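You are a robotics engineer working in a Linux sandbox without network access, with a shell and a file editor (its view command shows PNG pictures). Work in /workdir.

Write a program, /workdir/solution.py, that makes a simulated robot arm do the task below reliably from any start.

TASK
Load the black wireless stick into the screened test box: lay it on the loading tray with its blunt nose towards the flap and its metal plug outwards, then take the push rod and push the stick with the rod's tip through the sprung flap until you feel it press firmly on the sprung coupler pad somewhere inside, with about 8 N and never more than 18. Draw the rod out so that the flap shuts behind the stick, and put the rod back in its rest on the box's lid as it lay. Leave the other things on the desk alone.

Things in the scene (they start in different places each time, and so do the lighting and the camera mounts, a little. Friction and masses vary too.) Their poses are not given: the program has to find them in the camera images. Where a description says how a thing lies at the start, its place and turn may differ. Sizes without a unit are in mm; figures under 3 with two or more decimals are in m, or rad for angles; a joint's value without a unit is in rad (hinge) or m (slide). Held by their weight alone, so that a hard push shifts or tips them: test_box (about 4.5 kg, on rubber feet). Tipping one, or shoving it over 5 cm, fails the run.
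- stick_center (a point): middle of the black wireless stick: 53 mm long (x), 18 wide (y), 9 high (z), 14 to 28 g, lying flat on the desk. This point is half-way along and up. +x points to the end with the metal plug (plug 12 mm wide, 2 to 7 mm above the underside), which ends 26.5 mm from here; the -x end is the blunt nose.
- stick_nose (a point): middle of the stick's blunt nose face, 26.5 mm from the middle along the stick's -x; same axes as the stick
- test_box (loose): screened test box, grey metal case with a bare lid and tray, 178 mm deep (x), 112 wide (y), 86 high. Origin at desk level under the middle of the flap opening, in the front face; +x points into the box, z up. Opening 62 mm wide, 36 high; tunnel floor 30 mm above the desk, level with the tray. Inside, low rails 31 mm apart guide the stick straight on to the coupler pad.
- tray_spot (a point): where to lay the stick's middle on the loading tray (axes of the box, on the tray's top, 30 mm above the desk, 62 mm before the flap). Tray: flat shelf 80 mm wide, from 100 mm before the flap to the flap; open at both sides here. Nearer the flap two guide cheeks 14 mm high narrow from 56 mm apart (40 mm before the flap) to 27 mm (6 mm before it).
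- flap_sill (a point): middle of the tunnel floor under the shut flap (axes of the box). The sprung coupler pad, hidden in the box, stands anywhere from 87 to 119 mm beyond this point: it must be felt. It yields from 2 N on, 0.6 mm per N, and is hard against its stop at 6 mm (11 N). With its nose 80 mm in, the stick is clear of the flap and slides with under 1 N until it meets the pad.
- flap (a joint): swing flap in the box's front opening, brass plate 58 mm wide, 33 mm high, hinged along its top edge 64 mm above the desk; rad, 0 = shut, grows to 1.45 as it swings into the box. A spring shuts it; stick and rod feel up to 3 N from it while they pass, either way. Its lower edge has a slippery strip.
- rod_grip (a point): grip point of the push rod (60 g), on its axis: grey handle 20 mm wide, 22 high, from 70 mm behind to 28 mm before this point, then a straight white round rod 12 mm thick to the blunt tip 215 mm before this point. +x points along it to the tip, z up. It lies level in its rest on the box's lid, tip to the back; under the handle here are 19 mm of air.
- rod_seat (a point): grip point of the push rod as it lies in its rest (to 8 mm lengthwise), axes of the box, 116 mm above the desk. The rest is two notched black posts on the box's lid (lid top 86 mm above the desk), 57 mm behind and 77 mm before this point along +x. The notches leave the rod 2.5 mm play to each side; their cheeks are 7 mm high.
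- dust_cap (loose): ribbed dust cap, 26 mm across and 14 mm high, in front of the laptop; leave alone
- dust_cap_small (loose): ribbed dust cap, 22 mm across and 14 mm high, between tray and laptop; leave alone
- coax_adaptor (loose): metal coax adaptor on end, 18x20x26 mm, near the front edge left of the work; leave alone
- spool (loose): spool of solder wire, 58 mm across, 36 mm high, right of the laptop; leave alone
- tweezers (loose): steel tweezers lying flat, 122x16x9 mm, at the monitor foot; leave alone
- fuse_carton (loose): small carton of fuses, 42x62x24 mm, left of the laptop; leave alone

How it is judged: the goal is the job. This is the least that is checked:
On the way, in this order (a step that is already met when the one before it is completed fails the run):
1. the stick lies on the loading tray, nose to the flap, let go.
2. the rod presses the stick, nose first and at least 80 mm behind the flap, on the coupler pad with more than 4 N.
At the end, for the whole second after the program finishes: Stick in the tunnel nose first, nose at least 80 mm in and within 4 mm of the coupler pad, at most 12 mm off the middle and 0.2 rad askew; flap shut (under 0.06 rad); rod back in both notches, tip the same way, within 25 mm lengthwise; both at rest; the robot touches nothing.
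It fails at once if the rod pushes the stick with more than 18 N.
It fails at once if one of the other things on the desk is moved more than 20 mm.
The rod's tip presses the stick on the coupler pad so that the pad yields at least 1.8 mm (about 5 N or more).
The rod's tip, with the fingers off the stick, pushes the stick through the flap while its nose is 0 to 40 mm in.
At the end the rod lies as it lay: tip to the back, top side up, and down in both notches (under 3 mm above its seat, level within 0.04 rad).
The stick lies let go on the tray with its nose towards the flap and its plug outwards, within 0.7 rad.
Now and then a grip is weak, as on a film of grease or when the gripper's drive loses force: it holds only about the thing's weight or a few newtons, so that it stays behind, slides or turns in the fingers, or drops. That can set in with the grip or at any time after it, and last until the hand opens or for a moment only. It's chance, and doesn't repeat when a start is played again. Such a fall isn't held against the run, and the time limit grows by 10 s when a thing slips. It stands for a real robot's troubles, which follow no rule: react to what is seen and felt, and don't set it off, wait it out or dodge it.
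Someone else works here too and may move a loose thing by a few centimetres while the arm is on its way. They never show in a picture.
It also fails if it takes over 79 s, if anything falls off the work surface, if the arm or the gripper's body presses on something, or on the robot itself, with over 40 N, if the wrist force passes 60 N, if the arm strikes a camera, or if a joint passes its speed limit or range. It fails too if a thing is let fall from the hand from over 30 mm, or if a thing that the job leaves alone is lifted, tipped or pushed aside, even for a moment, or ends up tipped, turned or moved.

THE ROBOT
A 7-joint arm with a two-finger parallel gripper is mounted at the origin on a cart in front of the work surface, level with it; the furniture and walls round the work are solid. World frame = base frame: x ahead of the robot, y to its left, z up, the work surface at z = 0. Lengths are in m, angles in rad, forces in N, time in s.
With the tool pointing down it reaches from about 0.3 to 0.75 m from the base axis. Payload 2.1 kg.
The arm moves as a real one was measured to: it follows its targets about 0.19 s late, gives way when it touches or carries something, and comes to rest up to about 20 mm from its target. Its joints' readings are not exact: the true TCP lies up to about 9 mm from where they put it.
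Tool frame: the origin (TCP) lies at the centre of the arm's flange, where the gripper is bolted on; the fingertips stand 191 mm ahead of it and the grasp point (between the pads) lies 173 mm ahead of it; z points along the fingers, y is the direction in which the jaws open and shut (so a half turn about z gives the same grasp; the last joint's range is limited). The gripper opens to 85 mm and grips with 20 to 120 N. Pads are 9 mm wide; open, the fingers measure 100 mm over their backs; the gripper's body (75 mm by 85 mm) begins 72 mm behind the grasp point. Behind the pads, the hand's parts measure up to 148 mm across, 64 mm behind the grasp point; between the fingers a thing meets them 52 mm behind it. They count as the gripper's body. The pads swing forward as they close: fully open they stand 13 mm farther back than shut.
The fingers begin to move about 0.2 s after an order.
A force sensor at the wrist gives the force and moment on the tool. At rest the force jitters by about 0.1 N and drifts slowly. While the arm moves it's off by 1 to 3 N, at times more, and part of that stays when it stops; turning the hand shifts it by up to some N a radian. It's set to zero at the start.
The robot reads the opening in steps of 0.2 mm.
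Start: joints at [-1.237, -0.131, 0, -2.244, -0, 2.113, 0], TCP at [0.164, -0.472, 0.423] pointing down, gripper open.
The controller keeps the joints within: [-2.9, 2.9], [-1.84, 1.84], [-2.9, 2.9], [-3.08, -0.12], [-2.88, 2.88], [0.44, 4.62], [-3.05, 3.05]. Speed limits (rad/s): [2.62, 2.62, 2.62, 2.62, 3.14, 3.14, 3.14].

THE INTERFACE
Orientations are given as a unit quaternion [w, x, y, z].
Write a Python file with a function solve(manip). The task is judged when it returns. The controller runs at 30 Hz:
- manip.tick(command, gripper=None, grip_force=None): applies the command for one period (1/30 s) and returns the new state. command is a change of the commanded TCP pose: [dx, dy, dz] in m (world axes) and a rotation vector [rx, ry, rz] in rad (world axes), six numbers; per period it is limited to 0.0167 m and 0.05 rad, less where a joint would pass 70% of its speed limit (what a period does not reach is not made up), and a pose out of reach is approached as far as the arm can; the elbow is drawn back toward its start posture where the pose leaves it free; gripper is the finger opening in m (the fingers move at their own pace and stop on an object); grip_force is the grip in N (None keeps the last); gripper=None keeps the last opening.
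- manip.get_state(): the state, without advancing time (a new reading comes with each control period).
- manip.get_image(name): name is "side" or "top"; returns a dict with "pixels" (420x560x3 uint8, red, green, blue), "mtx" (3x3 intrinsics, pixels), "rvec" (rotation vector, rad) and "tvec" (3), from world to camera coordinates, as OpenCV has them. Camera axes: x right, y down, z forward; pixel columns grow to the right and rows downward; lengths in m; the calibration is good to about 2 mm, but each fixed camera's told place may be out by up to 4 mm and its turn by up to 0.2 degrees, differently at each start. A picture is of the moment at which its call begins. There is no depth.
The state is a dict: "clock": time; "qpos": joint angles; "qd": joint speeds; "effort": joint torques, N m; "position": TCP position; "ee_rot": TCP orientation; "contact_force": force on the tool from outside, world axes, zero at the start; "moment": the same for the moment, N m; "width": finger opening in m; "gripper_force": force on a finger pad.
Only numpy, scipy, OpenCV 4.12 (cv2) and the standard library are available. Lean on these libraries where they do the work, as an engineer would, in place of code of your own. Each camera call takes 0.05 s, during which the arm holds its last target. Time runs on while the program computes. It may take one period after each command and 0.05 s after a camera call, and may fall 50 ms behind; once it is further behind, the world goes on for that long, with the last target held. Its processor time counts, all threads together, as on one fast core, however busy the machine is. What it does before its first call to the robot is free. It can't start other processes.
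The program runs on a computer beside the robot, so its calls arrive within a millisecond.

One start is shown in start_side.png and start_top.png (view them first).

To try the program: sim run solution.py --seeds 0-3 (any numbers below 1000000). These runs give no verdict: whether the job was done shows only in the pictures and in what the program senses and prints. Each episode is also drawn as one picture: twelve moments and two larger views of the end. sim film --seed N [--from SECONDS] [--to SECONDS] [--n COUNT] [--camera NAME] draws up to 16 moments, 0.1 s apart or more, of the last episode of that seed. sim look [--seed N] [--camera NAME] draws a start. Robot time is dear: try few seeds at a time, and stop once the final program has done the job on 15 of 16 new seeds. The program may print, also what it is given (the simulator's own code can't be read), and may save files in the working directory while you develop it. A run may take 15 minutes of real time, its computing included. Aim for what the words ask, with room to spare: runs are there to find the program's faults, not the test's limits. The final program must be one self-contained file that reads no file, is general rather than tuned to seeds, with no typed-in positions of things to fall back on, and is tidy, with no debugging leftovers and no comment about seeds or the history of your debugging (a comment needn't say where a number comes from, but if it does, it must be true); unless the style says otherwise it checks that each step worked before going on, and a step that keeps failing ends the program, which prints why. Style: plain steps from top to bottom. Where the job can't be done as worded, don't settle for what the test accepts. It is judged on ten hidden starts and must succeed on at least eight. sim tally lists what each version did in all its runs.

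View /workdir/start_side.png

View /workdir/start_top.png

```bash
cd /workdir; ls -la; sim --help; sim run --help; sim look --help; sim film --help; nproc; python3 -c "import numpy, scipy, cv2, sys; print(sys.version, numpy.__version__, scipy.__version__, cv2.__version__)"; pip list 2>/dev/null
```

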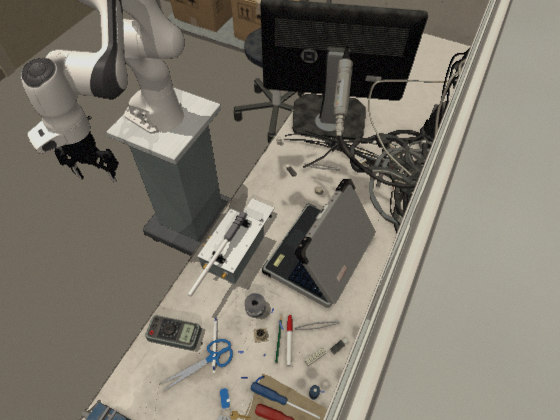

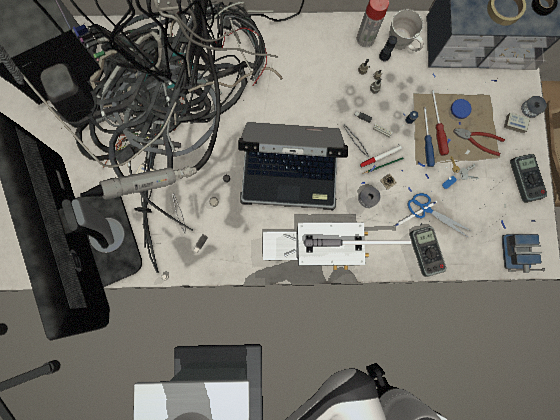

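```text
total 824
drwxr-xr-x  3 agent agent   4096 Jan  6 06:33 .
drwxr-xr-x 23 root  root    4096 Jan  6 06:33 ..
drwxr-xr-x  2 agent agent   4096 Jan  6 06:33 pics
-rw-r--r--  1 agent agent 388252 Jan  1  1970 start_side.png
-rw-r--r--  1 agent agent 439112 Jan  1  1970 start_top.png
usage: sim [-h] {run,look,film,tally} ...

positional arguments:
  {run,look,film,tally}

options:
  -h, --help            show this help message and exit
usage: sim run [-h] [--seeds SEEDS] [--film] program

positional arguments:
  program

options:
  -h, --help     show this help message and exit
  --seeds SEEDS
  --film
usage: sim look [-h] [--seed SEED] [--camera CAMERA]

options:
  -h, --help       show this help message and exit
  --seed SEED
  --camera CAMERA
usage: sim film [-h] [--seed SEED] [--from START] [--to STOP] [--n N]
                [--camera CAMERA]

options:
  -h, --help       show this help message and exit
  --seed SEED
  --from START
  --to STOP
  --n N
  --camera CAMERA
4
3.13.15 (main, Aug  5 2026, 12:25:43) [GCC 15.3.0] 2.3.5 1.16.1 4.12.0
```

```bash
cd /workdir; for s in 0 1 2 3; do sim look --seed $s; done; sim look --seed 0 --camera top; ls -la pics; sim tally
```

```text
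picture: /workdir/pics/look_1.png
picture: /workdir/pics/look_2.png
picture: /workdir/pics/look_3.png
picture: /workdir/pics/look_4.png
picture: /workdir/pics/look_5.png
total 1952
drwxr-xr-x 2 agent agent   4096 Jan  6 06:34 .
drwxr-xr-x 3 agent agent   4096 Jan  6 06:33 ..
-rw-r--r-- 1 agent agent 383927 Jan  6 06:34 look_1.png
-rw-r--r-- 1 agent agent 388051 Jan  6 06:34 look_2.png
-rw-r--r-- 1 agent agent 386572 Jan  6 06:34 look_3.png
-rw-r--r-- 1 agent agent 388089 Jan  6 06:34 look_4.png
-rw-r--r-- 1 agent agent 436796 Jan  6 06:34 look_5.png
no runs yet
```

```bash
cd /workdir; mkdir -p dev; cat > dev/grab.py <<'E'
import numpy as np, pickle, os, time
def solve(manip):
    s=manip.get_state()
    d={'state':s}
    for n in ('top','side'):
        d[n]=[manip.get_image(n) for _ in range(3)]
    k=len([f for f in os.listdir('/workdir/dev') if f.startswith('g_')])
    pickle.dump(d,open('/workdir/dev/g_%d_%d.pkl'%(k,os.getpid()),'wb'))
    print(s)
    for n in ('top','side'):
        print({k:v for k,v in d[n][0].items() if k!='pixels'})
E
time sim run dev/grab.py --seeds 0-1; ls dev pics
```

```text
seed 0: ran (1.6 s)
  peaks (forces smoothed over 0.04 s; joint_speed as a share of its limit): {'wrist_N': 0.05, 'joint_speed': 0.0}
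  printed:
    {'clock': 0.0, 'qpos': array([-1.23703042e+00, -1.28430502e-01,  5.85455971e-05, -2.24487210e+00,
           -1.07552156e-07,  2.11258546e+00,  5.77309068e-05]), 'qd': array([-0.00086853, -0.00061437, -0.00069024,  0.00015268,  0.00054005,
            0.0012007 ,  0.00019492]), 'effort': array([-4.66997802e-03, -2.69185754e+01, -1.18767837e-01,  2.35057544e+01,
            6.83254501e-01,  2.50094837e+00, -1.54131600e-02]), 'position': array([ 0.16382648, -0.47238847,  0.42083533]), 'ee_rot': array([-0.00111476,  0.81473887, -0.57982485, -0.00157314]), 'contact_force': array([0., 0., 0.]), 'moment': array([-0.00192328, -0.00124405, -0.00289292]), 'gripper_force': 0.0, 'width': 0.085466}
    {'mtx': array([[489.88264813,   0.        , 276.64028101],
           [  0.        , 489.88264813, 208.30560666],
           [  0.        ,   0.        ,   1.        ]]), 'rvec': array([ 2.15803873, -2.14898002,  0.14531934]), 'tvec': array([-0.21380872,  0.62315591,  1.32588373])}
    {'mtx': array([[446.29507765,   0.        , 283.31998231],
           [  0.        , 446.29507765, 205.28215727],
           [  0.        ,   0.        ,   1.        ]]), 'rvec': array([ 2.49380885,  0.51530317, -0.17734555]), 'tvec': array([-0.45066405, -0.31804943,  1.64919678])}
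seed 1: ran (1.6 s)
  peaks (forces smoothed over 0.04 s; joint_speed as a share of its limit): {'wrist_N': 0.05, 'joint_speed': 0.0}
  printed:
    {'clock': 0.0, 'qpos': array([-1.23699340e+00, -1.28396573e-01,  6.91495376e-06, -2.24490895e+00,
            1.03507433e-05,  2.11268338e+00, -1.54460276e-05]), 'qd': array([-0.00074148, -0.00029171,  0.00096741,  0.00090432,  0.00064911,
            0.00054119,  0.00044384]), 'effort': array([-3.99590881e-03, -2.69135596e+01, -1.16356600e-01,  2.35117251e+01,
            6.87722437e-01,  2.50287476e+00, -1.54916926e-02]), 'position': array([ 0.16382126, -0.47239535,  0.42081004]), 'ee_rot': array([-0.0011133 ,  0.81475443, -0.57980303, -0.00155752]), 'contact_force': array([0., 0., 0.]), 'moment': array([ 0.00285476, -0.00653157,  0.00193243]), 'gripper_force': 0.0, 'width': 0.085466}
    {'mtx': array([[489.88264813,   0.        , 276.64028101],
           [  0.        , 489.88264813, 208.30560666],
           [  0.        ,   0.        ,   1.        ]]), 'rvec': array([ 2.14835321, -2.1894968 ,  0.12490319]), 'tvec': array([-0.2199864 ,  0.59711184,  1.33637495])}
    {'mtx': array([[446.29507765,   0.        , 283.31998231],
           [  0.        , 446.29507765, 205.28215727],
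           [  0.        ,   0.        ,   1.        ]]), 'rvec': array([ 2.50353415,  0.56614737, -0.17933032]), 'tvec': array([-0.43250178, -0.35463312,  1.66977435])}
2 run
dev:
g_0_931.pkl
g_1_932.pkl
grab.py

pics:
look_1.png
look_2.png
look_3.png
look_4.png
look_5.png

real	0m8.714s
user	0m0.039s
sys	0m0.004s
```

```bash
cd /workdir; for s in 1 2 3 4 5 6 7 8 9 10 11; do sim look --seed $s --camera top; done; for s in 4 5 6 7 8 9 10 11; do sim look --seed $s --camera side; done
python3 - <<'E'
import cv2,numpy as np,pickle,glob
ims=[cv2.imread(f'pics/look_{i}.png') for i in range(5,17)]
print(ims[0].shape)
c=[cv2.resize(i[170:310,130:450],None,fx=2,fy=2,interpolation=cv2.INTER_CUBIC) for i in ims]
cv2.imwrite('dev/m.png',np.vstack([np.hstack(c[i:i+3]) for i in range(0,12,3)]))
ims=[cv2.imread(f'pics/look_{i}.png') for i in [1,2,3,4]+list(range(17,25))]
c=[cv2.resize(i[130:330,160:360],None,fx=2.4,fy=2.4,interpolation=cv2.INTER_CUBIC) for i in ims]
cv2.imwrite('dev/m2.png',np.vstack([np.hstack(c[i:i+4]) for i in range(0,12,4)]))
for f in sorted(glob.glob('dev/g_*')):
    d=pickle.load(open(f,'rb'))
    for n in('top','side'):
        c=d[n][0];R=cv2.Rodrigues(c['rvec'])[0];print(n,-R.T@c['tvec'],R[2], (d[n][0]['pixels'].astype(float)-d[n][1]['pixels']).std())
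E
```

View /workdir/dev/m.png

View /workdir/dev/m2.png

```text
picture: /workdir/pics/look_6.png
picture: /workdir/pics/look_7.png
picture: /workdir/pics/look_8.png
picture: /workdir/pics/look_9.png
picture: /workdir/pics/look_10.png
picture: /workdir/pics/look_11.png
picture: /workdir/pics/look_12.png
picture: /workdir/pics/look_13.png
picture: /workdir/pics/look_14.png
picture: /workdir/pics/look_15.png
picture: /workdir/pics/look_16.png
picture: /workdir/pics/look_17.png
picture: /workdir/pics/look_18.png
picture: /workdir/pics/look_19.png
picture: /workdir/pics/look_20.png
picture: /workdir/pics/look_21.png
picture: /workdir/pics/look_22.png
picture: /workdir/pics/look_23.png
picture: /workdir/pics/look_24.png
(420, 560, 3)
top [ 0.44285176 -0.20900484  1.39721309] [ 0.13249558 -0.00159457 -0.99118231] 3.79808640414062
side [ 0.90559539 -0.91315934  1.17053003] [-0.23644493  0.51698085 -0.8226935 ] 2.8994961045861984
top [ 0.44510155 -0.2204504   1.39431732] [ 0.10788237 -0.00790321 -0.99413225] 3.9088244974948787
side [ 0.9231219  -0.90795984  1.19349224] [-0.24343499  0.49564405 -0.83371241] 2.8054289558558145
```

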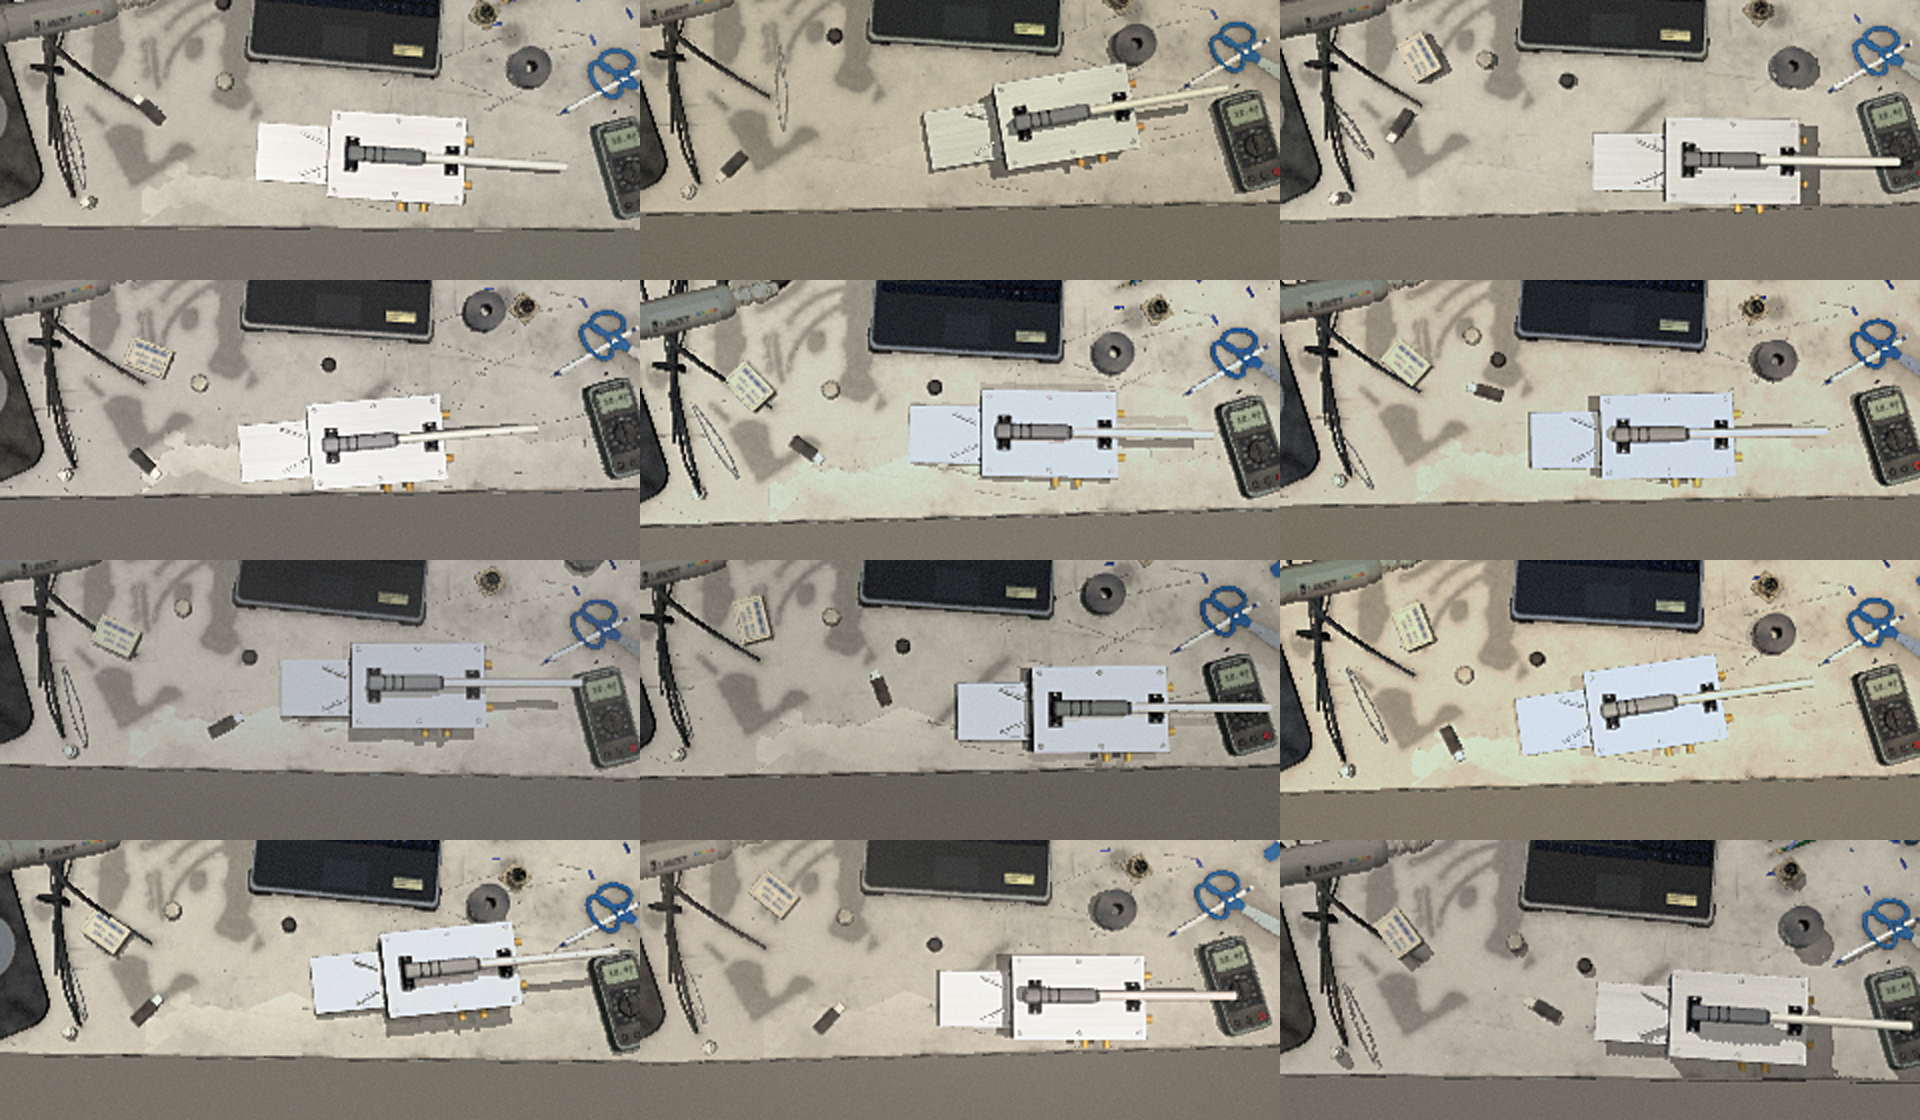

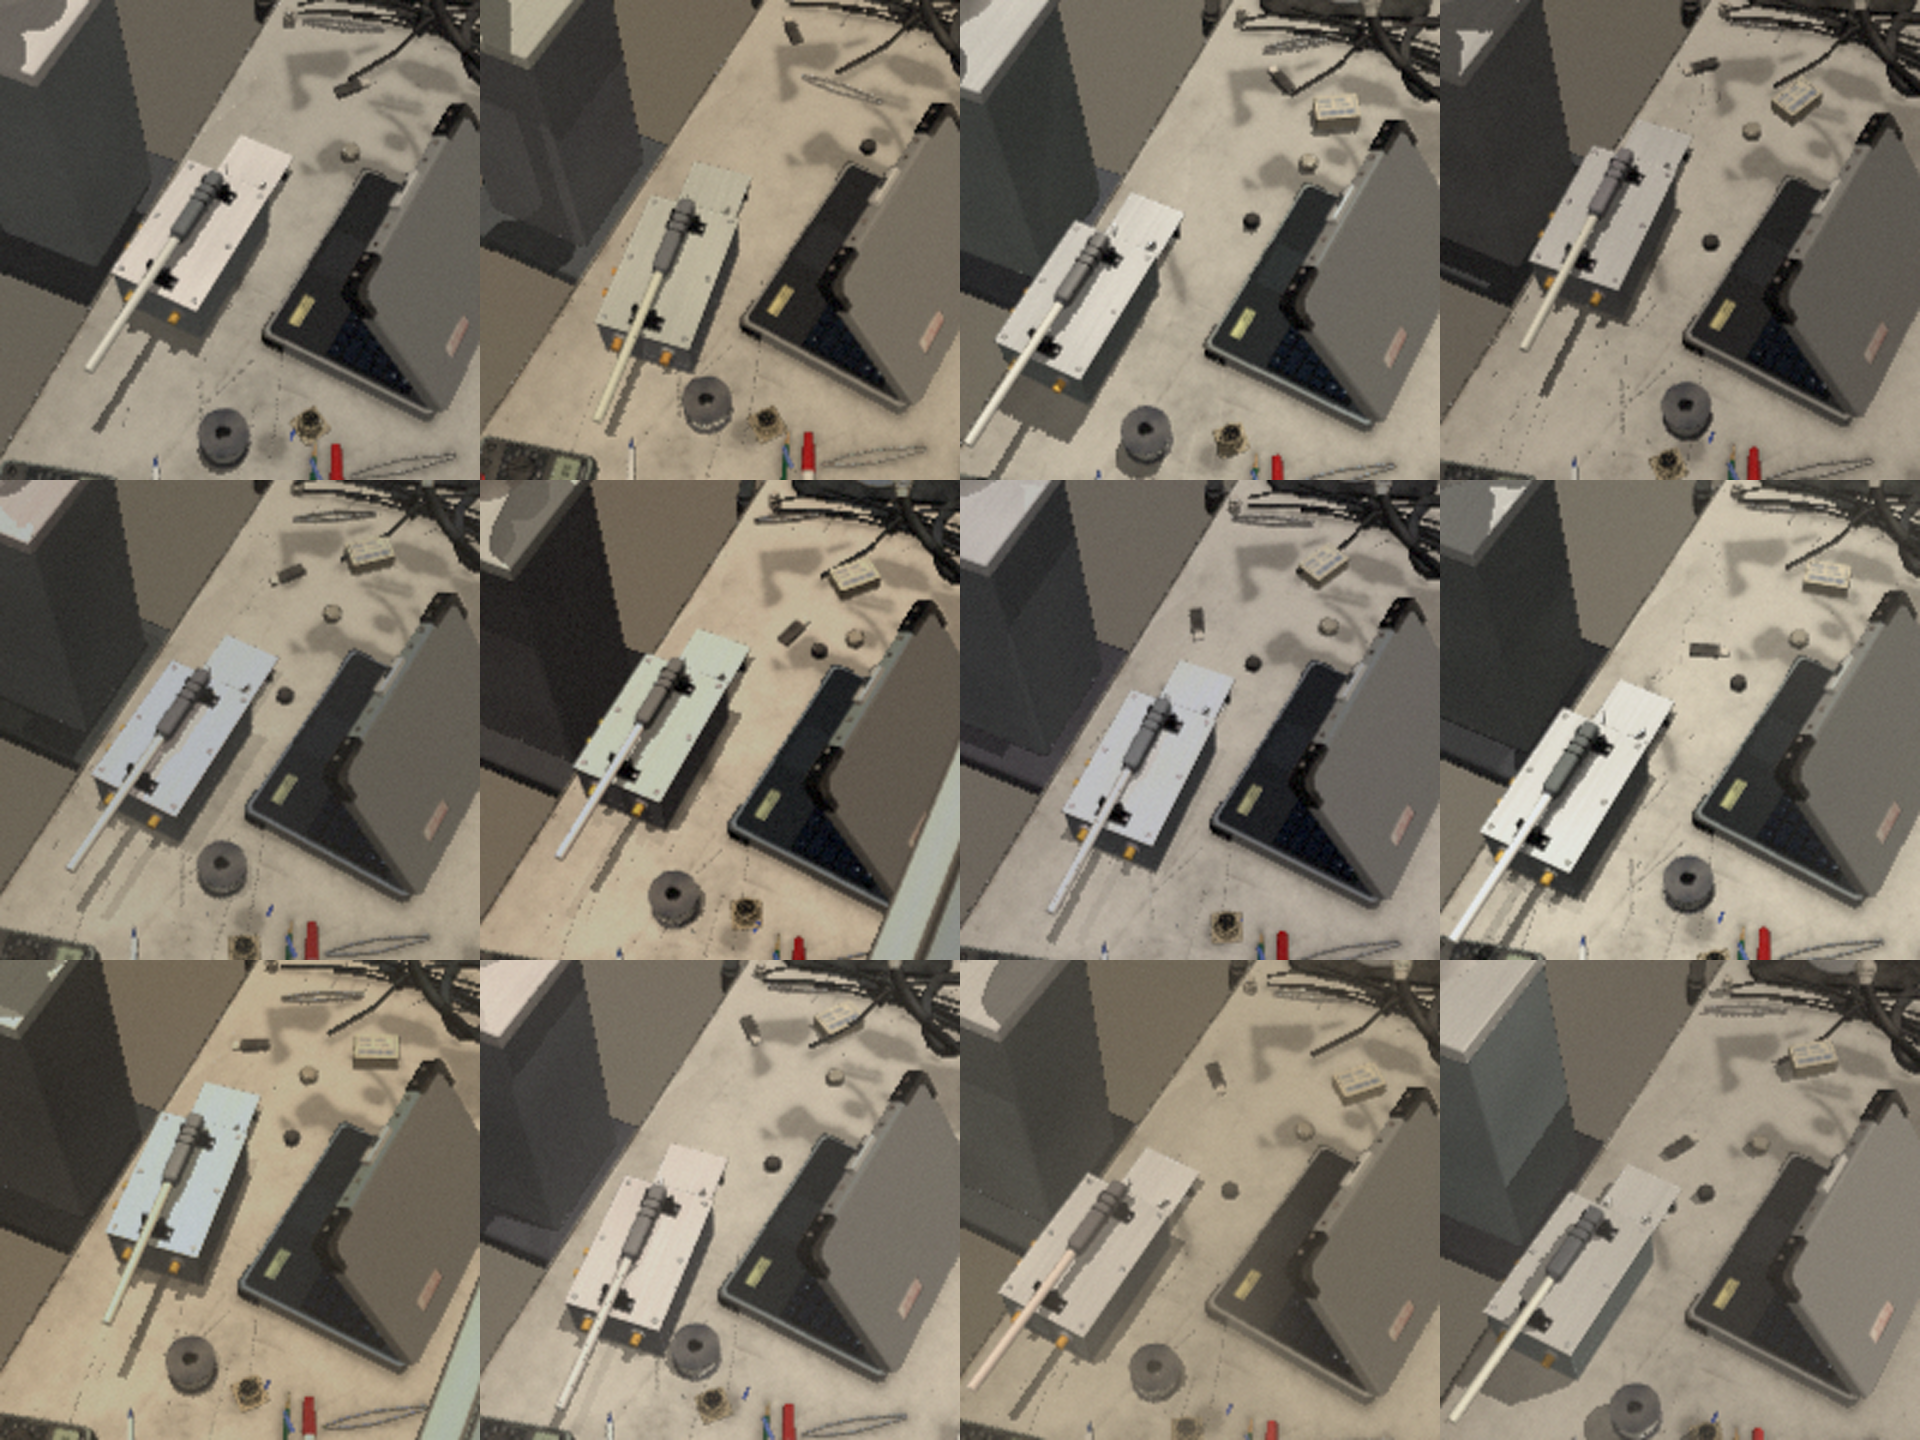

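```bash
cd /workdir; cat > dev/v.py <<'E'
import cv2,numpy as np,pickle,glob
def proj(c,P):
    R=cv2.Rodrigues(np.array(c['rvec']))[0];q=(P@R.T+c['tvec'])@c['mtx'].T
    return q[...,:2]/q[...,2:]
def rect(c,img,z,x0,x1,y0,y1,res):
    X,Y=np.meshgrid(np.arange(x1,x0,-res),np.arange(y1,y0,-res),indexing='ij')
    uv=proj(c,np.stack([X,Y,0*X+z],-1)).astype(np.float32)
    return cv2.remap(img,uv[...,0],uv[...,1],cv2.INTER_CUBIC)
E
python3 - <<'E'
import sys;sys.path.insert(0,'dev')
from v import *
d=pickle.load(open(sorted(glob.glob('dev/g_*'))[0],'rb'))
o=[]
for n in('top','side'):
    im=np.mean([c['pixels'] for c in d[n]],0).astype(np.uint8)[...,::-1]
    o.append(rect(d[n][0],np.ascontiguousarray(im),0.0,0.35,0.75,-0.65,0.25,0.0005))
cv2.imwrite('dev/m.png',np.vstack(o))
im=np.mean([c['pixels'] for c in d['top']],0).astype(np.uint8)[...,::-1]
cv2.imwrite('dev/m2.png',cv2.resize(im[205:285,185:425],None,fx=8,fy=8,interpolation=cv2.INTER_NEAREST))
E
```

View /workdir/dev/m.png

View /workdir/dev/m2.png

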